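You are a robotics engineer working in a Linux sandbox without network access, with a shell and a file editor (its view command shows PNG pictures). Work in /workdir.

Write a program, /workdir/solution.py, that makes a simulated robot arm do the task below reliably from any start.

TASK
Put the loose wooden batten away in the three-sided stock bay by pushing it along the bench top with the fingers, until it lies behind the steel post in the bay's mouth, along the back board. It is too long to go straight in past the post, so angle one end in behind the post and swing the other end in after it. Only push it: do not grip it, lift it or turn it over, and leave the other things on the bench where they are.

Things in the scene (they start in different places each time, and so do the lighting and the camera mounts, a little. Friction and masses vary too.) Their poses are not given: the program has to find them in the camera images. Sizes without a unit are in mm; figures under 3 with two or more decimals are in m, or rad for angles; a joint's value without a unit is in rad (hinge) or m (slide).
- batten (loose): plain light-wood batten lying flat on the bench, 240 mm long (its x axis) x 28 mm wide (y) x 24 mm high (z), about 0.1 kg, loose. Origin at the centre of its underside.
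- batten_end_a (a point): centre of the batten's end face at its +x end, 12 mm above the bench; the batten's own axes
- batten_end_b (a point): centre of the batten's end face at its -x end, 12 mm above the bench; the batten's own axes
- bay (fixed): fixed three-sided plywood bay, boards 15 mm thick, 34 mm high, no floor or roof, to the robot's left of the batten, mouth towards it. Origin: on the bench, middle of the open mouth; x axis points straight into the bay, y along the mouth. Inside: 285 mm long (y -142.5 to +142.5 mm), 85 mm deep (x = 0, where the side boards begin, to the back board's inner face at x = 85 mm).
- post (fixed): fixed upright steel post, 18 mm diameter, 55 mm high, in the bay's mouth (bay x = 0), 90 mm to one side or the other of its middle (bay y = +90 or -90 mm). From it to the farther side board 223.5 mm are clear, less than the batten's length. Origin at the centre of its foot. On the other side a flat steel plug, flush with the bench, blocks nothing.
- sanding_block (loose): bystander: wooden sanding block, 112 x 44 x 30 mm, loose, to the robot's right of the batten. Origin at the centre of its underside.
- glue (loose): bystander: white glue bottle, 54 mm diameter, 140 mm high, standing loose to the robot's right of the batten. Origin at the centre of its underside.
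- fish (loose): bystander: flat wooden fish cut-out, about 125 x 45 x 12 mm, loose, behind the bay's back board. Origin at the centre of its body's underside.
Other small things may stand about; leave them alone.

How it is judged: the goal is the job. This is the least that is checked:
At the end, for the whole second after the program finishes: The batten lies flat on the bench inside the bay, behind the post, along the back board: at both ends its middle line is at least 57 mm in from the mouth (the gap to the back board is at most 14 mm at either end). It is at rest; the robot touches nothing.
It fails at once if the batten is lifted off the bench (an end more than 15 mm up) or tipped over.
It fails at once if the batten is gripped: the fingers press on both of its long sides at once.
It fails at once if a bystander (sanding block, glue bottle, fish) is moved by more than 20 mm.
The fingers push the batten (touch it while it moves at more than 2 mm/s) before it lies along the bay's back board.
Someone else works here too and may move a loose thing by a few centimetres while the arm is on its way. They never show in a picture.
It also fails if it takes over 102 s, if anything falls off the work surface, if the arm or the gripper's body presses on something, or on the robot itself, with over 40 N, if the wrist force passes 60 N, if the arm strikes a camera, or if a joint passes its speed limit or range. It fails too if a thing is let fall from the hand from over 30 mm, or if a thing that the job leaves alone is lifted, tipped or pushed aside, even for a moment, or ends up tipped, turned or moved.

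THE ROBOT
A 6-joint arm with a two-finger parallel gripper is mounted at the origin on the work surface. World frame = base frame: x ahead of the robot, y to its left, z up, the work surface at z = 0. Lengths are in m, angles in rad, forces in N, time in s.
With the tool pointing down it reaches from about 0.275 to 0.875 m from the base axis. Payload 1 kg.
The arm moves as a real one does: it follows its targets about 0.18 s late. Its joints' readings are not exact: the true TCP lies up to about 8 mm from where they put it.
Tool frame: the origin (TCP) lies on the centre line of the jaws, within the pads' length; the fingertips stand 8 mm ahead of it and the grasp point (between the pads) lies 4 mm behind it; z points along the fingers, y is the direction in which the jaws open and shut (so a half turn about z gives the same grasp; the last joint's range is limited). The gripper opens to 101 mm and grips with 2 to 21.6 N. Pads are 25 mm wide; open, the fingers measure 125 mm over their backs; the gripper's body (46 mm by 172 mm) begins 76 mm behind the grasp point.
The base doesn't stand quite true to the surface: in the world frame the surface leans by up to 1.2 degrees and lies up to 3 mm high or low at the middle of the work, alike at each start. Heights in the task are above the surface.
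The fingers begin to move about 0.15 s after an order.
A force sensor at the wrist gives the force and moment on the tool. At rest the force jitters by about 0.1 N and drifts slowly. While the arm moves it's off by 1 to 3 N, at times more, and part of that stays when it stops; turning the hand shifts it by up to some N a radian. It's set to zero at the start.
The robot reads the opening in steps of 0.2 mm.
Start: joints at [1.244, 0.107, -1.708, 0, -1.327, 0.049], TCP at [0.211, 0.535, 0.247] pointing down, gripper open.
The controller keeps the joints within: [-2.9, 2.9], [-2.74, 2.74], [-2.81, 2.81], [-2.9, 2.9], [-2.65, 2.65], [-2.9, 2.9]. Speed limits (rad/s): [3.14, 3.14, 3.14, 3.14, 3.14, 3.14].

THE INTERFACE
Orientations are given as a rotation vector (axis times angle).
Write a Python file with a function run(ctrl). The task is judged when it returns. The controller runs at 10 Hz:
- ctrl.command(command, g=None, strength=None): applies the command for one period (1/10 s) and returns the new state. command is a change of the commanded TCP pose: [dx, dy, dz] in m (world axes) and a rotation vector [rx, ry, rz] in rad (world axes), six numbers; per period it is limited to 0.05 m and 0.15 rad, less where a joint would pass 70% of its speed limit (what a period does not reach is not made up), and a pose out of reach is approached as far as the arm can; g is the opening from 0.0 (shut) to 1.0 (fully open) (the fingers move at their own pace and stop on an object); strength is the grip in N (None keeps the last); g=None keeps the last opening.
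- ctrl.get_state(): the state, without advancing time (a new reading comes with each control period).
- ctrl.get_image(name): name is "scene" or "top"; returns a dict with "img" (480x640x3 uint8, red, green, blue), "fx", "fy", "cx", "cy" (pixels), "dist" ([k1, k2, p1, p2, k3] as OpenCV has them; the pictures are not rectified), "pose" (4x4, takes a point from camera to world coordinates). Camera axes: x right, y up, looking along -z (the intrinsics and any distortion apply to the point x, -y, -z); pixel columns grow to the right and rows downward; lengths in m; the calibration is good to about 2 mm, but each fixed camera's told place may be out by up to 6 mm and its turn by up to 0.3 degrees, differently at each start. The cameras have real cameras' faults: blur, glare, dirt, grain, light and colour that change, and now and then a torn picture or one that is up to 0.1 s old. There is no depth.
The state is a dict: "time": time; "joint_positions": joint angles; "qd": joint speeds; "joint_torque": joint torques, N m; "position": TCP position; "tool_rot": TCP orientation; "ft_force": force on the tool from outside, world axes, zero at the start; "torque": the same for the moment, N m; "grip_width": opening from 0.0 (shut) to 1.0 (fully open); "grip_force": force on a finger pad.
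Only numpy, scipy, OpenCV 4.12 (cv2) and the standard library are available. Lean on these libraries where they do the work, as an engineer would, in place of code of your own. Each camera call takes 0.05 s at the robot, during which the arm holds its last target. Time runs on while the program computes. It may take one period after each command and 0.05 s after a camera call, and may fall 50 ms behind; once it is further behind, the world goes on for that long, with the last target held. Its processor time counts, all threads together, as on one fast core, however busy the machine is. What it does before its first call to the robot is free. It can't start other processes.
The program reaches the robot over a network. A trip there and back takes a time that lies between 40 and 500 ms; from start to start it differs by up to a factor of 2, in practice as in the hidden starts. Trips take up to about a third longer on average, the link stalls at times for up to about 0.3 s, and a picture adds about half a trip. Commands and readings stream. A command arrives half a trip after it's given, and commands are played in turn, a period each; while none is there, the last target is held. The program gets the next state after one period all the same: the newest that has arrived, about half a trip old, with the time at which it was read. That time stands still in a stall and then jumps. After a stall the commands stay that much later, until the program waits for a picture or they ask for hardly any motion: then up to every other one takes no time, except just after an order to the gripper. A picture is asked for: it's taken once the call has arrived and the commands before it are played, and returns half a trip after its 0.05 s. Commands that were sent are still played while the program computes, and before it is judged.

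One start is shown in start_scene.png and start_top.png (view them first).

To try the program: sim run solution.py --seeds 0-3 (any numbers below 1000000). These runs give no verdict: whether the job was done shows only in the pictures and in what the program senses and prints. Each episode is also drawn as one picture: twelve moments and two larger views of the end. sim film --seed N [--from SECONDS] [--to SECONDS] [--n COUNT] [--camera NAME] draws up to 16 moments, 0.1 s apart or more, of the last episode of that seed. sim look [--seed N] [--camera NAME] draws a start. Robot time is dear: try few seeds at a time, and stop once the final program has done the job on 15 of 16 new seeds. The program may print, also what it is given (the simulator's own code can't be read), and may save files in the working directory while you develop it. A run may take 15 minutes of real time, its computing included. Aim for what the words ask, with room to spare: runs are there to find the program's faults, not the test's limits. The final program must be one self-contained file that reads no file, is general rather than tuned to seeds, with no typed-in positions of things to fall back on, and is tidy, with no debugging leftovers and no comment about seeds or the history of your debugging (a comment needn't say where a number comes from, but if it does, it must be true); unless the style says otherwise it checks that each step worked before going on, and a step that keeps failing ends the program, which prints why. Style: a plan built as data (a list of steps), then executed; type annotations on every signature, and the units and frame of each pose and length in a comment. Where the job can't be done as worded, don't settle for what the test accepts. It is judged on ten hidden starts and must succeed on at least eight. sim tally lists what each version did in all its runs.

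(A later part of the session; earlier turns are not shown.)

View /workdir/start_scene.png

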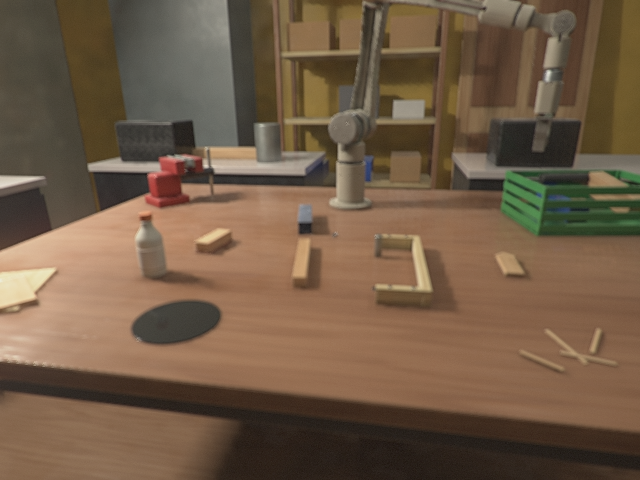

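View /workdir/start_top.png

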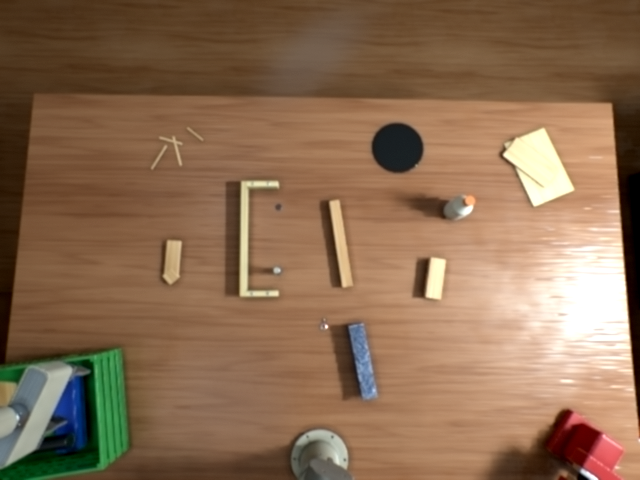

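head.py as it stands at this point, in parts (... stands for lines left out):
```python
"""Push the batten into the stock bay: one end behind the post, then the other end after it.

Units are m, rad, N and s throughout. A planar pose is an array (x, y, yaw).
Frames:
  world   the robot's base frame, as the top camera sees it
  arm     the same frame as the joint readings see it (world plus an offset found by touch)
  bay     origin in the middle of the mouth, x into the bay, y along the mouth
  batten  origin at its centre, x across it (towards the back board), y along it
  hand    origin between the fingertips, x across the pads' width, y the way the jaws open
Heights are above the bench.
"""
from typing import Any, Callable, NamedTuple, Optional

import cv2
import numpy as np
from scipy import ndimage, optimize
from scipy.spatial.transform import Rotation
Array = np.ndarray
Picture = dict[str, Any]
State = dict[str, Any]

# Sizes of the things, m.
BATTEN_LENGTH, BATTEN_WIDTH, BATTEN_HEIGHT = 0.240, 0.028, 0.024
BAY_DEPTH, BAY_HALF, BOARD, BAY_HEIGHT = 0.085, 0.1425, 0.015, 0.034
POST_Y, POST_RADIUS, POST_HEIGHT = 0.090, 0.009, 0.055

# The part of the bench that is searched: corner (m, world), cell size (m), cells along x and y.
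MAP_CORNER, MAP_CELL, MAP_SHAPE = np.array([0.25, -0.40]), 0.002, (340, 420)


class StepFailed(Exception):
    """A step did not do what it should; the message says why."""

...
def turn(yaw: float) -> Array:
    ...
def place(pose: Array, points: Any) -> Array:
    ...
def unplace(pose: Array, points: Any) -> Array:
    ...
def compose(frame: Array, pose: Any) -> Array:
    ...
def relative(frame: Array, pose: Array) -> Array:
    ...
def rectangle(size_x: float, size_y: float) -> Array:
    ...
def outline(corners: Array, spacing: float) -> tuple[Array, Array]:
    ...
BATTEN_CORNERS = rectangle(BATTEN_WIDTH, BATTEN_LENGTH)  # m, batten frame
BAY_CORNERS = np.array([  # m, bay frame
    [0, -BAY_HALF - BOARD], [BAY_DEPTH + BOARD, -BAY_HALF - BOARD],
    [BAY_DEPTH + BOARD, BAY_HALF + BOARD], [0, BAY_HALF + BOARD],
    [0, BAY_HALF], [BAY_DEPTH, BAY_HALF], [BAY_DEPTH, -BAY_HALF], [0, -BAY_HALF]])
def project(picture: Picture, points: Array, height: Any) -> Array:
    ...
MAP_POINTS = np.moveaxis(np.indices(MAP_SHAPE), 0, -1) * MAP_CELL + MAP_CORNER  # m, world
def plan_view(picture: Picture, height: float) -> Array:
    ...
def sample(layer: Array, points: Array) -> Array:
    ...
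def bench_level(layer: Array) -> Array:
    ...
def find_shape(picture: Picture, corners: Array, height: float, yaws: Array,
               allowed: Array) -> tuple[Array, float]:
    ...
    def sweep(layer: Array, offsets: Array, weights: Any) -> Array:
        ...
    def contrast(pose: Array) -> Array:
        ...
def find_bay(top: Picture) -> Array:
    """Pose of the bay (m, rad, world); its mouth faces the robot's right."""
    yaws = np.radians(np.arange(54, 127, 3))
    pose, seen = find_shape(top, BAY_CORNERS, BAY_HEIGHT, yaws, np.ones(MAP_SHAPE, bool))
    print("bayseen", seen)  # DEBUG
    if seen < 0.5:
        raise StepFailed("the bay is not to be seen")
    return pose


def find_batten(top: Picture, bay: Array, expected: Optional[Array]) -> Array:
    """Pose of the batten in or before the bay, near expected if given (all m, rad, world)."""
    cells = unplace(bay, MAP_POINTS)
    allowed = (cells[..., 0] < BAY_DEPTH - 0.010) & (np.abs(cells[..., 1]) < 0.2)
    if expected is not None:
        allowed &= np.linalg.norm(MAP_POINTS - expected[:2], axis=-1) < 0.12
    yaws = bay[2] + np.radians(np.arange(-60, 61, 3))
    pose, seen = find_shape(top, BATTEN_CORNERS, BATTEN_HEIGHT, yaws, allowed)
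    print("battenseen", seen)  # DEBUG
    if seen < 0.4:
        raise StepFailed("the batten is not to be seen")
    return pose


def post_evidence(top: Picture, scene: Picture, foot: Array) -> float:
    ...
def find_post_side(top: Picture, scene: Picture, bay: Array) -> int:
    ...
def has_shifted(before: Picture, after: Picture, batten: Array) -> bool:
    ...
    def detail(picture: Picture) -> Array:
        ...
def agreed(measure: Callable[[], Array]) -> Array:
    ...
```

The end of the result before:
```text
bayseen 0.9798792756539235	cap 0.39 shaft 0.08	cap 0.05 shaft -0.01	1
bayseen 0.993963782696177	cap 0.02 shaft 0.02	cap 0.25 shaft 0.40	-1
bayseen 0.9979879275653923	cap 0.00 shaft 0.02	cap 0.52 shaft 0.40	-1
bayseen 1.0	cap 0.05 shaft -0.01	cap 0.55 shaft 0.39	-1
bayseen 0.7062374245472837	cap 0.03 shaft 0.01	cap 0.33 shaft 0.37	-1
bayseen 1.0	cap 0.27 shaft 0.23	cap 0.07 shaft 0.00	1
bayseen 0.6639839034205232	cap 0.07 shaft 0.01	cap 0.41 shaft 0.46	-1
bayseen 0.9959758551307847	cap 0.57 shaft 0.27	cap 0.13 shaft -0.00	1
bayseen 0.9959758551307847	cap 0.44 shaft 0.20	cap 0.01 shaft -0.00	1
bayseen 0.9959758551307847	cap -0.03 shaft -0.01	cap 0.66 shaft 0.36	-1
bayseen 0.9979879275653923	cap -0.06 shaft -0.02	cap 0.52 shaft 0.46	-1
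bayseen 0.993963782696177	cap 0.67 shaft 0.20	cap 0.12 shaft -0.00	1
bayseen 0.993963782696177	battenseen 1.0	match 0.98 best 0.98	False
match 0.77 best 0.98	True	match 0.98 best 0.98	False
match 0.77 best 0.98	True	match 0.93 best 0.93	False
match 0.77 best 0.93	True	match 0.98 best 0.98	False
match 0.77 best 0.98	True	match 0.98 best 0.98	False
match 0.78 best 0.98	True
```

```bash
cd /workdir; python3 - <<'E'
s=open('head.py').read()
s=s.replace('''  batten  origin''','''  work    the bay frame, mirrored if need be so that the post is on its +y side
  batten  origin''')
s=s.replace('''Heights are above the bench.
''','''Heights are above the bench. The batten's nose is the end that goes behind the post; the other
end is its tail. The open fingers push on one long side, which steers the batten much like a
cart; the shut fingers push on an end, which slides it lengthwise.
''')
s=s.replace('''# The part of the bench''','''# The fingers, m in the hand frame.
TIP_AHEAD = 0.008  # from the TCP to the fingertips
PAD_HALF = 0.0125  # half size along x
SHUT_HALF, OPEN_HALF = 0.008, 0.0625  # half size along y: of the shut tips, of the open fingers

# Heights of the fingertips, m.
TRAVEL_HEIGHT, PUSH_HEIGHT = 0.080, 0.009
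SEARCH_HEIGHT = 0.018  # where feeling for the bench begins

PERIOD = 0.1  # s
TRAVEL_SPEED, LIFT_SPEED, LANDING_SPEED = 0.25, 0.10, 0.025  # m/s, mean
PUSH_SPEED, FEEL_SPEED = 0.045, 0.012  # m/s, mean
TURN_SPEED = 0.6  # rad/s, mean
TOUCH_FORCE, BLOCKED_FORCE = 2.0, 8.0  # N
STANDOFF = 0.014  # m between the batten and the fingers as they come down or go up

# The batten goes in at SLANT (rad, work) with its nose beside the post, then slides lengthwise.
SLANT = np.radians(-20)
BEHIND_POST = np.array([0.015, 0.005, SLANT])  # its pose after that slide (m, rad, work)
SLIDE = 0.069  # m, length of that slide
STAGING_X = -0.045  # m, work: how far the batten gets before it is looked at again
MAX_SKEW = 0.25  # lengthwise per crosswise travel that the fingers' friction is trusted with
MAX_CURVATURE = 7.5  # rad/m at which both fingers still bear on the batten

# The part of the bench''')
s=s.replace('''    if expected is not None:
        allowed &= np.linalg.norm(MAP_POINTS - expected[:2], axis=-1) < 0.12
    yaws = bay[2] + np.radians(np.arange(-60, 61, 3))
''','''    yaws = bay[2] + np.radians(np.arange(-75, 76, 3))
    if expected is not None:
        allowed &= np.linalg.norm(MAP_POINTS - expected[:2], axis=-1) < 0.12
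        yaws = expected[2] + np.radians(np.arange(-30, 31, 3))
''')
open('head.py','w').write(s)
E
cat > tail.py <<'E'

# ---------------------------------------------------------------- push planning (work frame)

BESIDE_POST = compose(BEHIND_POST, [0, -SLIDE, 0])  # the batten before the slide (m, rad, work)
FIXTURES = np.vstack([  # points on the boards and round the post (m, work)
    outline(BAY_CORNERS, 0.004)[0],
    [place(np.array([0, POST_Y, yaw]), [POST_RADIUS, 0]) for yaw in np.arange(0, 2 * np.pi, 0.2)]])


def clearance(pose: Array, half_x: float, half_y: float) -> float:
    """Gap (m) from the bay and post to a rectangle of half sizes (m) at pose (m, rad, work)."""
    excess = np.abs(unplace(pose, FIXTURES)) - [half_x, half_y]
    return float(np.min(np.hypot(*np.maximum(excess, 0).T) + np.minimum(excess.max(axis=1), 0)))


def route_clearance(route: Array) -> float:
    """Least gap (m) from the bay and post to the batten along its poses (m, rad, work)."""
    return min(clearance(pose, BATTEN_WIDTH / 2, BATTEN_LENGTH / 2) for pose in route)


def front_x(batten: Array) -> float:
    """x (m, work) of the foremost corner of the batten (m, rad, work)."""
    return float(place(batten, BATTEN_CORNERS)[:, 0].max())


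def batten_ends(batten: Array) -> Array:
    """Centres of the nose and the tail (m, work) of the batten (m, rad, work)."""
    return place(batten, [[0, BATTEN_LENGTH / 2], [0, -BATTEN_LENGTH / 2]])


def steer(start: Array, distance: float, curvature: Array, skew: Array) -> Array:
    """Poses (m, rad, work) of the batten pushed crosswise over a distance (m) from start.

    curvature (rad/m) and skew (m lengthwise per m) are given for equal stretches of the way.
    """
    stretch = distance / len(curvature)
    yaw = start[2] + (np.cumsum(curvature) - curvature / 2) * stretch
    steps = np.c_[np.cos(yaw) - skew * np.sin(yaw), np.sin(yaw) + skew * np.cos(yaw), curvature]
    return np.vstack([start, start + np.cumsum(steps * stretch, axis=0)])


def plan_entry(batten: Array) -> tuple[float, Array]:
    """Plan the batten's way from its pose (m, rad, work) to BESIDE_POST.

    Returns the lengthwise slide (m, batten y) that must come first, 0 if steering is enough,
    and the poses (m, rad, work) of the crosswise push that follows.
    """
    knots, stations = np.linspace(0, 1, 6), np.linspace(0, 1, 60)
    effort = 0.4 + 1.2 * knots ** 2  # steer early, so that the last stretch is nearly straight

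    def route(values: Array, slide: float) -> Array:
        curvature, skew = (np.interp(stations, knots, part) for part in np.split(values[2:], 2))
        return steer(compose(batten, [0, slide, 0]), values[1],
                     curvature * MAX_CURVATURE, skew * MAX_SKEW)

    def misfit(values: Array, may_slide: bool) -> Array:
        poses = route(values, values[0] * may_slide)
        miss = relative(BESIDE_POST, poses[-1]) / [0.0003, 0.0015, 0.003]
        return np.r_[miss, values[2:] * np.tile(effort, 2), values[0] / 0.04]

    limit = np.r_[0.2, 0.6, np.ones(2 * len(knots))]
    for may_slide in (False, True):
        values = optimize.least_squares(
            misfit, np.r_[0, 0.2, np.zeros(2 * len(knots))], args=(may_slide,), x_scale=limit,
            bounds=(np.r_[-limit[0], 0, -limit[2:]], limit), ftol=1e-4).x
        slide = float(values[0] * may_slide)
        poses = route(values, slide)
        miss = relative(BESIDE_POST, poses[-1])
        if np.all(np.abs(miss) < [0.006, 0.012, 0.06]) and route_clearance(poses) > 0.008:
            return slide, poses
    raise StepFailed("no way past the post from where the batten lies")


def plan_slide(batten: Array, distance: float) -> Array:
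    """Poses (m, rad, work) of the batten slid lengthwise by a distance (m, batten y)."""
    return np.linspace(batten, compose(batten, [0, distance, 0]), 20)


def slide_left(batten: Array) -> float:
    """How far (m, batten y) the batten (m, rad, work) has yet to slide behind the post."""
    return float((batten_ends(BEHIND_POST)[0, 1] - batten_ends(batten)[0, 1]) / np.cos(batten[2]))


def plan_swing(batten: Array) -> Array:
    """Poses (m, rad, work) that bring the batten square to the back board, 5 mm short of it."""
    room = max(BAY_DEPTH - BATTEN_WIDTH / 2 - 0.005 - batten[0], 0.001)
    return steer(batten, room, np.full(30, -batten[2] / room), np.zeros(30))


# ---------------------------------------------------------------- the arm (arm frame)

class Blocked(StepFailed):
    """A guarded move met something; share says how much of the path had been sent."""

    def __init__(self, share: float) -> None:
        super().__init__("the fingers met unexpected resistance")
        self.share = share


class Arm:
    """Moves the downward-pointing hand. A pose is (x, y, z, yaw) of the TCP (m, rad, arm)."""

    def __init__(self, ctrl: Any) -> None:
        self.ctrl = ctrl
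        self.state: State = ctrl.get_state()
        self.target = self.pose()

    def pose(self) -> Array:
        """The newest reading of the pose."""
        x_axis = Rotation.from_rotvec(self.state["tool_rot"]).apply([1, 0, 0])
        return np.r_[self.state["position"], np.arctan2(x_axis[1], x_axis[0])]

    def send(self, target: Array) -> None:
        """Command a pose for one period."""
        change = target - self.target
        self.state = self.ctrl.command(np.r_[change[:3], 0, 0, change[3]])
        self.target = np.array(target)

    def set_opening(self, opening: float) -> None:
        """Order the fingers to an opening (0 shut, 1 open)."""
        self.state = self.ctrl.command(np.zeros(6), g=opening)

    def level(self) -> None:
        """Point the resting hand straight down, and count the commands from where it is."""
        self.send(self.target)
        self.target = self.pose()
        upright = Rotation.from_euler("xz", [np.pi, self.target[3]])
        lean = upright * Rotation.from_rotvec(self.state["tool_rot"]).inv()
        self.state = self.ctrl.command(np.r_[0, 0, 0, lean.as_rotvec()])

    def settle(self) -> None:
        """Wait until the readings show the hand at rest at its target."""
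        for _ in range(25):
            before, time = self.pose(), self.state["time"]
            self.send(self.target)
            elapsed = self.state["time"] - time
            if (np.linalg.norm((self.pose() - before)[:3]) < 0.006 * elapsed
                    and np.linalg.norm((self.pose() - self.target)[:3]) < 0.0025):
                return
        self.target = self.pose()
        raise StepFailed("the arm did not reach its target")

    def follow(self, path: Any, speed: float, guarded: bool = False) -> None:
        """Move through poses at a mean speed (m/s), easing in and out.

        A guarded move gives way and raises Blocked if the wrist force changes too much.
        """
        path = np.vstack([self.target, path])
        legs = np.diff(path, axis=0)
        times = np.r_[0, np.cumsum(np.maximum(np.linalg.norm(legs[:, :3], axis=1) / speed,
                                              np.abs(legs[:, 3]) / TURN_SPEED) + 1e-9)]
        count = max(4, int(np.ceil(times[-1] / PERIOD)))
        free = self.state["ft_force"]
        for phase in np.arange(1, count + 1) / count:
            share = phase * phase * (3 - 2 * phase)
            self.send(np.array([np.interp(share * times[-1], times, axis) for axis in path.T]))
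            load = self.state["ft_force"] - free
            if guarded and np.linalg.norm(load) > BLOCKED_FORCE:
                self.follow(self.pose() + np.r_[0.003 * load / np.linalg.norm(load), 0], LIFT_SPEED)
                raise Blocked(share)

    def feel(self, direction: Array, reach: float) -> Array:
        """Creep along a unit direction (arm) to a contact within reach (m); the TCP there (m, arm).

        The target never leads the readings by much, which bounds the force if the link stalls.
        """
        self.settle()
        start, free = self.state["position"], self.state["ft_force"]
        sent, deadline = 0.0, self.state["time"] + 3 + 3 * reach / FEEL_SPEED
        while self.state["time"] < deadline:
            moved = (self.state["position"] - start) @ direction
            if (free - self.state["ft_force"]) @ direction > TOUCH_FORCE:
                contact = np.array(self.state["position"])
                print("  feel %.1f moved %.1f" % (self.state["time"], moved * 1e3), np.round(contact * 1e3, 1), np.round(self.state["ft_force"] - free, 1))  # DEBUG
                self.send(self.target - np.r_[direction, 0] * (sent - moved + 0.002))
                return contact
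            if moved > reach:
                break
            step = np.clip(moved + 0.006 - sent, 0, FEEL_SPEED * PERIOD)
            sent += step
            self.send(self.target + np.r_[direction, 0] * step)
        raise StepFailed("felt nothing where a surface should be")


# ---------------------------------------------------------------- the job

class Job:
    """What is known about the bench, with the actions and checks that the plan is made of."""

    def __init__(self, ctrl: Any) -> None:
        self.ctrl = ctrl
        self.arm = Arm(ctrl)
        self.bay = np.zeros(3)  # m, rad, world
        self.side = 0  # sign of the post's y in the bay frame
        self.batten: Optional[Array] = None  # m, rad, work
        self.batten_seen = False  # whether that pose was seen since the last push
        self.scene: Picture = {}  # the scene camera's picture at that time
        self.offset: Optional[Array] = None  # m, arm minus world, x and y
        self.bench_points: list[Array] = []  # m, arm

    # Frames and moves

    def to_world(self, pose: Any) -> Array:
        """A planar pose (m, rad): work -> world."""
        return compose(self.bay, np.asarray(pose) * [1, self.side, self.side])

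    def bench_z(self, point: Array) -> float:
        """z of the bench under a point (m, arm): the flattest plane that fits the touches."""
        if not self.bench_points:
            return 0.0
        centre = np.mean(self.bench_points, axis=0)
        spread = np.array(self.bench_points) - centre
        slope = np.linalg.solve(spread[:, :2].T @ spread[:, :2] + 0.03 ** 2 * np.eye(2),
                                spread[:, :2].T @ spread[:, 2])
        return float(centre[2] + slope @ (point - centre[:2]))

    def to_arm(self, hand: Any, height: float) -> Array:
        """Arm pose for a planar hand pose (m, rad, work) and a height of the fingertips (m)."""
        world = self.to_world(hand)
        point = world[:2] + (0 if self.offset is None else self.offset)
        return np.r_[point, self.bench_z(point) + height + TIP_AHEAD, world[2]]

    def set_height(self, height: float, speed: float, guarded: bool = False) -> None:
        """Move the fingertips straight up or down to a height (m) at a speed (m/s)."""
        target = self.arm.target.copy()
        target[2] = self.bench_z(target[:2]) + height + TIP_AHEAD
        self.arm.follow(target, speed, guarded)

    def hover(self, hand: Any) -> None:
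        """Travel to above a planar hand pose (m, rad, work), rising first if need be."""
        target = self.to_arm(hand, TRAVEL_HEIGHT)
        if self.arm.target[2] < target[2] - 0.015:
            self.set_height(TRAVEL_HEIGHT, LIFT_SPEED)
        self.arm.follow(target, TRAVEL_SPEED)

    def land(self) -> None:
        """Lower the fingers to pushing height, feeling for the bench if it is unknown here."""
        self.set_height(BAY_HEIGHT + 0.004, LIFT_SPEED, guarded=True)
        here = self.arm.target[:2]
        if all(np.linalg.norm(point[:2] - here) > 0.22 for point in self.bench_points):
            self.set_height(SEARCH_HEIGHT, LANDING_SPEED, guarded=True)
            contact = self.arm.feel(np.array([0, 0, -1.0]), 2 * SEARCH_HEIGHT)
            self.bench_points.append(contact - [0, 0, TIP_AHEAD])
            self.set_height(PUSH_HEIGHT, LIFT_SPEED)
            self.arm.settle()
        else:
            self.set_height(PUSH_HEIGHT, LANDING_SPEED, guarded=True)

    def locate_batten(self) -> None:
        """Measure the batten's pose; the arm must be out of the top camera's way."""
        expected = None if self.batten is None else self.to_world(self.batten)
        old = self.batten  # DEBUG
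        self.batten = None
        pose = agreed(lambda: find_batten(self.ctrl.get_image("top"), self.bay, expected))
        self.scene = self.ctrl.get_image("scene")
        self.batten = relative(self.bay, pose) * [1, self.side, self.side]
        self.batten_seen = True
        print("  look %.1f" % self.ctrl.get_state()["time"], np.round(self.batten * [1e3, 1e3, 57.3], 1), "err", None if old is None else np.round(relative(old, self.batten) * [1e3, 1e3, 57.3], 1))  # DEBUG

    def look(self) -> None:
        """Take the hand to beyond the batten, where the arm hides none of it, and locate it."""
        beyond = BAY_DEPTH if self.batten is None else front_x(self.batten)
        self.hover([beyond + 0.11, 0, 0])
        self.locate_batten()

    def push(self, route: Array, grip: Array, opening: float, seat: bool = False) -> None:
        """Push the batten along its poses (m, rad, work), then look where it is.

        grip is the hand's place against the batten (m, batten frame), opening that of the
        fingers (0 or 1). With seat, the push goes on until the back board is felt.
        """
        away = np.array([-1.0, 0]) if opening else np.array([0, np.sign(grip[1])])  # batten frame
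        landing = compose(route[0], np.r_[grip + STANDOFF * away, 0])
        if clearance(landing, PAD_HALF, OPEN_HALF if opening else SHUT_HALF) < 0.004:
            raise StepFailed("no room for the fingers beside the batten")
        self.arm.set_opening(opening)
        self.hover(landing)
        self.batten_seen = False
        if all(has_shifted(self.scene, self.ctrl.get_image("scene"), self.to_world(route[0]))
               for _ in range(2)):
            self.look()
            if np.abs(batten_ends(self.batten) - batten_ends(route[0])).max() > 0.005:
                raise StepFailed("someone moved the batten")
            self.hover(landing)
            self.batten_seen = False
        self.arm.settle()
        if abs(self.arm.state["grip_width"] - opening) > 0.1:
            raise StepFailed("the fingers did not reach their opening")
        self.land()
        try:
            self.batten = route[-1]
            self.arm.follow([self.to_arm(compose(pose, np.r_[grip, 0]), PUSH_HEIGHT)
                             for pose in route], PUSH_SPEED, guarded=True)
            if seat:
                self.arm.feel(np.r_[turn(self.bay[2])[:, 0], 0], 0.015)
        except Blocked as blocked:
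            self.batten = route[int(blocked.share * (len(route) - 1))]
            raise
        finally:
            back = turn(self.arm.target[3]) @ (away * [1, self.side]) * STANDOFF / 2
            self.arm.follow(self.arm.target + np.r_[back, 0, 0], PUSH_SPEED)
        self.look()

    def push_side(self, route: Array, along: float = 0.0, seat: bool = False) -> None:
        """Push along poses (m, rad, work) with the open fingers centred at along (m, batten y)."""
        self.push(route, np.array([-BATTEN_WIDTH / 2 - PAD_HALF, along]), 1.0, seat)

    def push_end(self, distance: float) -> None:
        """Slide the batten lengthwise by a distance (m, batten y) with the shut fingers."""
        grip = np.array([0, -np.copysign(BATTEN_LENGTH / 2 + SHUT_HALF, distance)])
        self.push(plan_slide(self.batten, distance), grip, 0.0)

    # Actions

    def survey(self) -> None:
        """Find the bay, the post and the batten from the start pose."""
        self.bay = agreed(lambda: find_bay(self.ctrl.get_image("top")))
        self.side = find_post_side(self.ctrl.get_image("top"), self.ctrl.get_image("scene"),
                                   self.bay)
        print("  bay", np.round(self.bay * [1e3, 1e3, 57.3], 1), self.side)  # DEBUG
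        self.locate_batten()

    def touch_off(self) -> None:
        """Touch the bench and two boards in the bay's free corner to tie the arm to the camera."""
        gap = 0.022  # m from the fingers to either board: room for the offset yet to be found
        corner = np.array([BAY_DEPTH - PAD_HALF, -BAY_HALF + SHUT_HALF, 0])  # hand, work frame
        self.arm.level()
        self.arm.set_opening(0.0)
        above = self.to_arm(corner + [-gap, gap, 0], TRAVEL_HEIGHT)
        overhead = np.r_[above[:2], max(above[2], self.arm.target[2]), above[3]]
        self.arm.follow(overhead, TRAVEL_SPEED)
        self.arm.follow(above, TRAVEL_SPEED)
        self.arm.settle()
        self.land()
        start, offset = self.arm.target, np.zeros(2)
        for direction in turn(self.bay[2]).T * [[1], [-self.side]]:
            contact = self.arm.feel(np.r_[direction, 0], 2 * gap)
            offset += direction * ((contact[:2] - self.to_world(corner)[:2]) @ direction)
            self.arm.follow(start, LIFT_SPEED)
        if np.linalg.norm(offset) > 0.03:
            raise StepFailed("the boards are not where the camera shows them")
        self.offset = offset
        print("  offset", np.round(offset * 1e3, 1))  # DEBUG
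        self.look()

    def bring_to_mouth(self) -> None:
        """Steer the batten to just before the mouth, or first slide it to where that can be done."""
        slide, route = plan_entry(self.batten)
        if slide:
            self.push_end(slide)
        else:
            self.push_side(route[:np.argmax([front_x(pose) > STAGING_X for pose in route]) + 1])

    def angle_in(self) -> None:
        """Push the slanted batten on until its nose is in the bay, beside the post."""
        slide, route = plan_entry(self.batten)
        if slide:
            self.push_end(slide)
        else:
            self.push_side(route, along=-0.010)

    def slide_behind_post(self) -> None:
        """Push on the tail until the nose is behind the post."""
        self.push_end(slide_left(self.batten))

    def swing_in(self) -> None:
        """Swing the tail in and press the batten lightly against the back board."""
        self.push_side(plan_swing(self.batten), along=-0.020 - self.batten[1], seat=True)

    def recover(self) -> None:
        """After a failed action: raise the hand and find out where the batten is."""
        if self.arm.target[2] < TRAVEL_HEIGHT:
            self.set_height(TRAVEL_HEIGHT, LIFT_SPEED)
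        if self.is_calibrated() and not self.is_surveyed():
            self.look()

    # Checks

    def is_surveyed(self) -> bool:
        """The batten's pose is one that was seen."""
        return self.batten is not None and self.batten_seen

    def is_calibrated(self) -> bool:
        """The offset between the arm and the camera is known."""
        return self.offset is not None

    def is_at_mouth(self) -> bool:
        """The batten is near enough to the bay for one more push to take it in."""
        return front_x(self.batten) > STAGING_X - 0.03

    def is_angled_in(self) -> bool:
        """A lengthwise slide would take the nose behind the post without meeting anything."""
        route = plan_slide(self.batten, slide_left(self.batten))
        post_x = unplace(self.batten, [0, POST_Y])[0]  # m, batten frame
        return post_x < -(BATTEN_WIDTH / 2 + POST_RADIUS + 0.008) and route_clearance(route) > 0

    def is_behind_post(self) -> bool:
        """The nose is so far behind the post that the tail will clear the side board."""
        return slide_left(self.batten) < 0.010

    def is_put_away(self) -> bool:
        """Both ends lie within 8 mm of the back board."""
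        return batten_ends(self.batten)[:, 0].min() > BAY_DEPTH - BATTEN_WIDTH / 2 - 0.008


# ---------------------------------------------------------------- the plan

class Step(NamedTuple):
    """An action that is repeated, up to tries times, until its check holds."""

    name: str
    action: Callable[[Job], None]
    check: Callable[[Job], bool]
    tries: int


PLAN = [
    Step("find the bay, the post and the batten", Job.survey, Job.is_surveyed, 3),
    Step("touch off in the bay's corner", Job.touch_off, Job.is_calibrated, 2),
    Step("bring the batten to the mouth", Job.bring_to_mouth, Job.is_at_mouth, 5),
    Step("angle the nose in beside the post", Job.angle_in, Job.is_angled_in, 4),
    Step("slide the nose behind the post", Job.slide_behind_post, Job.is_behind_post, 3),
    Step("swing the tail in to the back board", Job.swing_in, Job.is_put_away, 3),
]
LAST_START = 90.0  # s: an action begun later might not end within the time allowed


def execute(job: Job, step: Step) -> None:
    """Carry out one step; raises StepFailed if its check cannot be made to hold."""
    def done() -> bool:
        return job.is_surveyed() and step.check(job)

    trouble = "its check does not hold"
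    for _ in range(step.tries):
        if job.ctrl.get_state()["time"] > LAST_START:
            raise StepFailed("out of time")
        try:
            job.recover()
            if not done():
                step.action(job)
        except StepFailed as error:
            trouble = str(error)
            print(f"{step.name}: {trouble}")
        if done():
            return
    raise StepFailed(f"after {step.tries} tries, {trouble}")


def run(ctrl: Any) -> None:
    """Execute the plan, stopping at a step that keeps failing."""
    job = Job(ctrl)
    for step in PLAN:
        try:
            execute(job, step)
        except StepFailed as error:
            print(f"Gave up on '{step.name}': {error}")
            job.raise_hand()
            return
        print(f"{ctrl.get_state()['time']:5.1f} s  done: {step.name}")
E
python3 - <<'E'
s=open('/workdir/tail.py').read()
s=s.replace('''        if self.arm.target[2] < TRAVEL_HEIGHT:
            self.set_height(TRAVEL_HEIGHT, LIFT_SPEED)
''','''        self.raise_hand()
''')
s=s.replace('''        target = self.to_arm(hand, TRAVEL_HEIGHT)
        if self.arm.target[2] < target[2] - 0.015:
            self.set_height(TRAVEL_HEIGHT, LIFT_SPEED)
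        self.arm.follow(target, TRAVEL_SPEED)
''','''        self.raise_hand()
        self.arm.follow(self.to_arm(hand, TRAVEL_HEIGHT), TRAVEL_SPEED)
''')
s=s.replace('''    def hover(''','''    def raise_hand(self) -> None:
        """Rise to travelling height if the fingers are down."""
        if self.arm.target[2] < self.bench_z(self.arm.target[:2]) + TRAVEL_HEIGHT:
            self.set_height(TRAVEL_HEIGHT, LIFT_SPEED)

    def hover(''')
h=open('/workdir/head.py').read()
h=h.replace('print("bayseen", seen)','if seen < 0.8: print("  bayseen", seen)').replace('print("battenseen", seen)','if seen < 0.8: print("  battenseen %.2f" % seen)')
open('/workdir/dev.py','w').write(h+s)
E
cat > mk.sh <<'E'
grep -v '# DEBUG' dev.py > solution.py
cp dev.py dbg.py; cat >> dbg.py <<'F'
_run=run
def run(ctrl):
    import pickle
    log=[];st=[]
    class C:
        def get_state(s): return ctrl.get_state()
        def command(s,*a,**k):
            r=ctrl.command(*a,**k); st.append(r); return r
        def get_image(s,n):
            p=ctrl.get_image(n); log.append((n,ctrl.get_state()['time'],p)); return p
    try: _run(C())
    finally:
        k=abs(int(log[0][2]['pose'][0,3]*1e6)); print('log',k); pickle.dump((log,st),open('data/r_%d.pkl'%k,'wb'))
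F
E
sh mk.sh; cat > t3.py <<'E'
from solution import *
import time
r=np.random.default_rng(0);n=0;f=0;t=time.time();c=[]
for i in range(200):
    b=np.array([r.uniform(-.3,-.18),r.uniform(-.075,.075),r.uniform(-.5,.5)])
    try:
        s,p=plan_entry(b); n+=s!=0; c.append(route_clearance(p))
        if s and n<12: print(np.round(b,3),round(s,3), plan_entry(p[0])[0])
        q=p[np.argmax([front_x(x)>STAGING_X for x in p])]
        if plan_entry(q+r.normal(size=3)*[.002,.003,.015])[0]: print('reslide',b)
    except StepFailed: f+=1; print('fail',b)
print(n,f,min(c),(time.time()-t)/200)
print(route_clearance(plan_slide(BESIDE_POST,SLIDE)),[round(route_clearance([p]),3) for p in plan_swing(BEHIND_POST)],plan_swing(BEHIND_POST)[-1])
E
python3 t3.py; sim run dbg.py --seeds 0-1
```

```text
fail [-0.24169976  0.05842318  0.43404352]
[-0.181  0.067 -0.04 ] -0.029 0.0
reslide [-0.18058842  0.06734155 -0.03995486]
fail [-0.21251819  0.06411359  0.46792619]
fail [-0.21985327  0.06876204  0.42571458]
[-0.207  0.072  0.09 ] -0.027 0.0
fail [-0.24910722  0.07195331  0.4739844 ]
[-0.24   0.038  0.414] -0.015 0.0
fail [-0.21791395  0.0485672   0.39680123]
fail [-0.21704742  0.06194612  0.32280713]
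fail [-0.2310532   0.07250021  0.33704703]
[-0.207  0.058  0.131] -0.025 0.0
[-0.18   0.041  0.331] -0.05 0.0
fail [-0.20285764  0.06112484  0.25264752]
[-0.218  0.066  0.129] -0.021 0.0
fail [-0.190709    0.04914363  0.35518376]
6 9 0.008473138425712547 0.03763848662376404
0.015812543936548396 [0.016, 0.015, 0.015, 0.015, 0.014, 0.014, 0.014, 0.013, 0.013, 0.013, 0.012, 0.012, 0.012, 0.012, 0.011, 0.011, 0.011, 0.01, 0.01, 0.01, 0.009, 0.009, 0.009, 0.008, 0.008, 0.008, 0.007, 0.007, 0.007, 0.006, 0.006] [ 6.49708742e-02 -3.81121338e-03 -5.55111512e-17]
seed 0: ran (73.57 s, 6.02 s of it while the program computed)
  peaks (forces smoothed over 0.04 s; joint_speed as a share of its limit): {'wrist_N': 15.19, 'joint_speed': 0.37}
  printed:
    cap 0.02 shaft 0.01
    cap 0.25 shaft 0.39
      bay [585.8 135.   80.6] -1
      look 5.4 [-196.9   10.6  -18.4] err None
      5.4 s  done: find the bay, the post and the batten
    touch off in the bay's corner: the arm did not reach its target
      feel 16.0 moved 14.7 [483.6 203.4  11.6] [-1.3 -0.3  4.1]
      feel 19.0 moved 14.4 [485.4 217.2  20.6] [ 0.  -2.3  0.9]
      feel 23.1 moved 24.9 [458.7 207.4  20.7] [ 4.4 -1.5 -3.5]
      offset [-4.1 -7.3]
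      look 27.2 [-196.9   10.6  -18.4] err [ 0. -0. -0.]
     27.2 s  done: touch off in the bay's corner
    match 0.96 best 0.96
      feel 33.6 moved 21.5 [ 567.  -108.4    8.4] [-0.6 -0.2  3.1]
      look 41.5 [-101.8  -26.5  -20.9] err [-1.8 -1.4 -0.3]
     41.5 s  done: bring the batten to the mouth
    match 0.90 best 0.90
      look 51.5 [-10.1 -59.1 -20.6] err [-1.6  0.2 -0.6]
     51.5 s  done: angle the nose in beside the post
    match 0.99 best 0.99
      look 61.2 [ 16.5   6.5 -21.1] err [ 1.7  1.7 -0.5]
     61.2 s  done: slide the nose behind the post
    match 0.94 best 0.94
      feel 68.2 moved 5.9 [560.2 175.8  20.2] [-1.  -2.7  1.5]
      look 72.1 [64.3 -3.3  0.1] err [-0.5 -0.8  0.1]
     72.1 s  done: swing the tail in to the back board
    log 404270
seed 1: ran (73.93 s, 5.98 s of it while the program computed)
  peaks (forces smoothed over 0.04 s; joint_speed as a share of its limit): {'wrist_N': 9.97, 'joint_speed': 0.31}
  printed:
    cap 0.39 shaft 0.08
    cap 0.05 shaft -0.02
      bay [572.1 176.8  99. ] 1
      look 5.3 [-268.5   38.4  -16.8] err None
      5.3 s  done: find the bay, the post and the batten
    touch off in the bay's corner: the arm did not reach its target
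      feel 16.0 moved 11.4 [675.9 244.5  15. ] [-0.7 -0.3  2.1]
      feel 18.3 moved 4.5 [674.9 248.6  24.6] [ 0.2 -2.4  1.1]
      feel 22.3 moved 23.2 [698.3 247.9  23.9] [-3.3 -0.6  2.2]
      offset [  4.  -17.2]
      look 26.4 [-268.5   38.4  -16.8] err [ 0. -0.  0.]
     26.4 s  done: touch off in the bay's corner
    match 0.99 best 0.99
      feel 32.7 moved 25.5 [ 574.6 -151.8    7.8] [-0.8  0.   2.1]
      look 42.2 [-101.4  -23.9  -20.1] err [-2.3  1.1  0.8]
     42.2 s  done: bring the batten to the mouth
    match 0.99 best 0.99
      look 52.3 [-10.4 -58.3 -19.2] err [-2.2  0.8  0.8]
     52.3 s  done: angle the nose in beside the post
    match 0.75 best 0.75
      look 61.9 [  9.4   5.4 -18.4] err [-2.2  0.2  0.8]
     61.9 s  done: slide the nose behind the post
    match 0.99 best 0.99
      feel 68.7 moved 7.1 [597.5 208.9  23. ] [-0.1 -2.1  0.9]
      look 72.5 [67.2 -2.8  0. ] err [2.1 0.8 0. ]
     72.5 s  done: swing the tail in to the back board
    log 386559
seed 0 drawn, picture: /workdir/pics/film_15_0.png
seed 1 drawn, picture: /workdir/pics/film_15_1.png
2 run
```

View /workdir/pics/film_15_0.png

```bash
cd /workdir; python3 - <<'E'
import pickle,numpy as np,cv2
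from solution import *
o=[]
for k in (404270,386559):
    log,st=pickle.load(open(f'data/r_{k}.pkl','rb'))
    for s in st[:4]+st[30:200:3]:
        if k==386559: print(round(s['time'],2),np.round(s['position']*1e3,1),np.round(s['ft_force'],1),np.round(Rotation.from_rotvec(s['tool_rot']).as_euler('xyz'),3))
    T=[p for n,t,p in log if n=='top']; bay=find_bay(T[0]);r=[]
    for p in T[-7::2]:
        c=project(p,bay[:2],0).astype(int); v=cv2.resize(p['img'][c[1]-75:c[1]+75,c[0]-55:c[0]+65,::-1],None,fx=4,fy=4,interpolation=cv2.INTER_CUBIC)
        b=find_batten(p,bay,None)
        for q,cs,h in((b,BATTEN_CORNERS,.024),(bay,BAY_CORNERS,.034)):
          for x in (project(p,place(q,cs),h)-c+[55.5,75.5])*4-.5: cv2.circle(v,tuple(np.rint(x).astype(int)),2,(255,0,0),-1)
        r.append(v)
    o.append(np.hstack(r))
cv2.imwrite('z.png',np.vstack(o))
E
```

View /workdir/z.png

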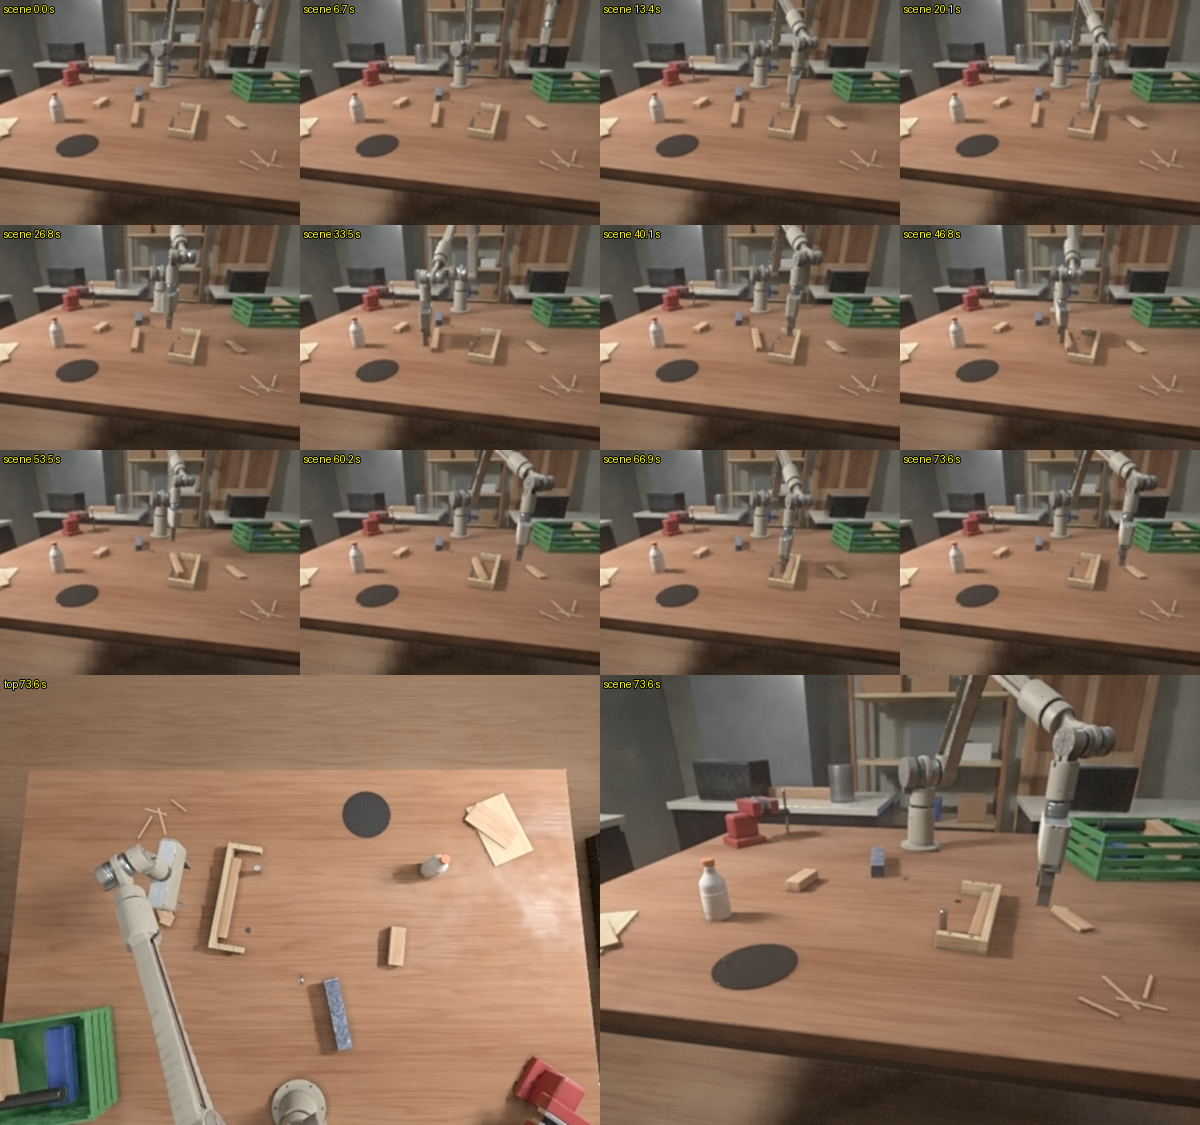

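```text
5.38 [208.4 529.3 238.8] [-0.2  0.3 -0.2] [-3.14   0.014  1.194]
5.49 [208.4 529.3 238.9] [-0.2  0.3 -0.3] [-3.14   0.014  1.194]
5.58 [208.4 529.3 238.9] [-0.3  0.2 -0.3] [-3.14   0.014  1.194]
5.7 [208.4 529.3 238.9] [-0.2  0.3 -0.3] [-3.14   0.014  1.194]
8.4 [679.4 251.5 219.9] [1.5 1.  1.4] [ 3.133 -0.015  1.729]
8.7 [677.5 250.7 132.6] [ 1.1  1.  -1.4] [-3.14  -0.014  1.729]
9.0 [678.1 250.4  98.2] [ 0.9  1.  -0.5] [ 3.14  -0.014  1.729]
9.28 [678.4 250.1  96.8] [ 0.8  1.3 -0.3] [ 3.138 -0.014  1.728]
9.59 [678.  249.9  95.8] [ 0.9  1.3 -0. ] [ 3.139 -0.014  1.728]
9.9 [678.  249.8  95.7] [ 0.8  1.2 -0. ] [ 3.14  -0.014  1.728]
10.2 [678.  249.8  95.6] [ 0.9  1.2 -0. ] [ 3.14  -0.014  1.728]
10.5 [677.9 249.8  95.6] [ 0.8  1.2 -0. ] [ 3.14  -0.014  1.728]
10.79 [678.  249.8  95.6] [ 0.9  1.2 -0. ] [ 3.14  -0.014  1.728]
11.09 [678.  249.8  95.6] [ 0.9  1.2 -0.1] [ 3.14  -0.014  1.728]
11.37 [678.  249.8  95.7] [ 0.9  1.2 -0.1] [ 3.14  -0.014  1.728]
11.7 [677.  249.1  94.5] [ 0.7  1.1 -0.5] [-3.140e+00 -2.000e-03  1.728e+00]
12.0 [676.3 246.3  95.9] [ 1.3  0.8 -0.3] [ 3.141 -0.     1.728]
12.29 [675.7 244.6  93.3] [1.  1.2 0.3] [ 3.14  -0.     1.728]
12.59 [675.2 244.2  88.3] [1.  1.5 0.1] [-3.141  0.     1.727]
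12.89 [675.4 244.3  88.1] [ 0.9  1.3 -0. ] [3.141 0.    1.727]
13.2 [676.  244.5  74.3] [0.9 1.4 0.8] [ 3.14  -0.     1.727]
13.49 [674.3 243.8  47.5] [ 0.5  1.1 -0.4] [-3.138e+00  1.000e-03  1.727e+00]
13.8 [675.8 244.4  41.9] [ 1.2  0.7 -0.3] [ 3.14  -0.     1.727]
14.09 [675.3 244.2  32.2] [1.  1.3 0. ] [-3.142  0.     1.728]
14.4 [675.3 244.2  26.5] [ 0.7  1.2 -0.2] [-3.141  0.     1.728]
14.69 [675.5 244.3  26.3] [ 0.8  1.2 -0.3] [ 3.141 -0.     1.727]
14.99 [675.4 244.3  25.1] [0.9 1.1 0.1] [ 3.141 -0.     1.727]
15.28 [675.3 244.3  21.6] [ 0.8  1.4 -0.4] [-3.142  0.     1.727]
15.53 [675.3 244.3  18.7] [ 0.9  1.2 -0.2] [3.142 0.    1.727]
15.89 [675.8 244.4  15.1] [ 0.8  1.2 -0.2] [ 3.14  -0.     1.727]
16.2 [675.9 244.5  14.9] [-2.3  0.3  7. ] [3.141 0.    1.728]
16.49 [675.9 244.5  15. ] [-0.2  0.9  2.6] [ 3.14  -0.     1.728]
16.77 [674.1 243.7  19.1] [ 1.   1.  -0.2] [-3.139e+00  1.000e-03  1.727e+00]
17.09 [674.8 244.   23.2] [ 0.9  1.1 -0.3] [-3.141  0.     1.727]
17.39 [675.2 244.2  23.9] [ 0.9  1.2 -0.3] [-3.141 -0.     1.727]
17.7 [675.4 244.2  24. ] [ 0.9  1.4 -0.4] [-3.142 -0.     1.727]
18.0 [675.2 247.4  24.9] [ 0.8  1.2 -0.1] [ 3.14  -0.     1.727]
18.3 [674.9 248.6  24.6] [ 1.1 -1.1  0.9] [-3.142e+00  2.000e-03  1.727e+00]
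18.59 [674.9 248.7  24.7] [ 1.2 -5.5  2.2] [-3.14   0.006  1.726]
18.9 [675.1 248.7  24.3] [ 0.5 -1.2  1.5] [ 3.141e+00 -1.000e-03  1.728e+00]
19.2 [674.6 246.6  23.1] [ 0.8  1.  -0.1] [-3.141e+00 -2.000e-03  1.729e+00]
19.5 [675.3 244.7  23.9] [ 1.   1.1 -0.1] [ 3.141e+00 -1.000e-03  1.727e+00]
19.79 [675.3 244.3  24. ] [ 0.9  0.9 -0.4] [ 3.142 -0.     1.727]
20.08 [676.6 244.3  24. ] [ 0.5  1.1 -0.3] [-3.141  0.     1.727]
20.4 [680.6 245.   23.9] [ 0.8  1.2 -0.4] [-3.141  0.     1.727]
20.68 [683.2 245.5  24. ] [0.7 0.8 0.2] [-3.142  0.     1.727]
20.99 [686.6 246.   23.9] [ 1.   1.2 -0.3] [-3.141  0.     1.727]
21.27 [689.4 246.5  24. ] [ 1.   1.3 -0.4] [-3.141  0.     1.727]
21.59 [693.1 247.   24. ] [ 1.   1.1 -0.1] [-3.142  0.     1.727]
21.88 [696.  247.5  24. ] [ 0.7  1.2 -0. ] [-3.142  0.     1.727]
22.2 [698.3 247.9  23.9] [-0.9  0.8  1.2] [-3.138e+00  1.000e-03  1.727e+00]
22.49 [698.3 247.8  23.9] [-6.  -0.3  4.6] [-3.129e+00  2.000e-03  1.727e+00]
22.8 [698.4 247.9  23.9] [-1.7  1.2  1.4] [-3.141 -0.     1.727]
23.1 [682.4 245.   24.3] [ 0.3  1.4 -0.8] [3.14  0.    1.727]
23.4 [675.5 244.1  33.9] [ 0.8  0.9 -0.4] [-3.141  0.     1.727]
23.7 [675.7 244.4  69.3] [ 1.   1.5 -0.3] [ 3.14  -0.     1.728]
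24.0 [675.2 244.1  93.1] [ 1.   2.1 -0. ] [ 3.139e+00 -1.000e-03  1.728e+00]
24.28 [658.1 203.5  95.2] [ 2.   1.1 -0.1] [ 3.141e+00 -1.000e-03  1.729e+00]
26.49 [593.3  50.6  95. ] [ 1.1  1.3 -0.2] [3.142 0.    1.727]
26.79 [593.3  50.6  95. ] [ 1.1  1.4 -0. ] [3.142 0.    1.727]
27.07 [591.6  30.6  95.1] [ 0.8  0.2 -0.1] [-3.141e+00  1.000e-03  1.700e+00]
```

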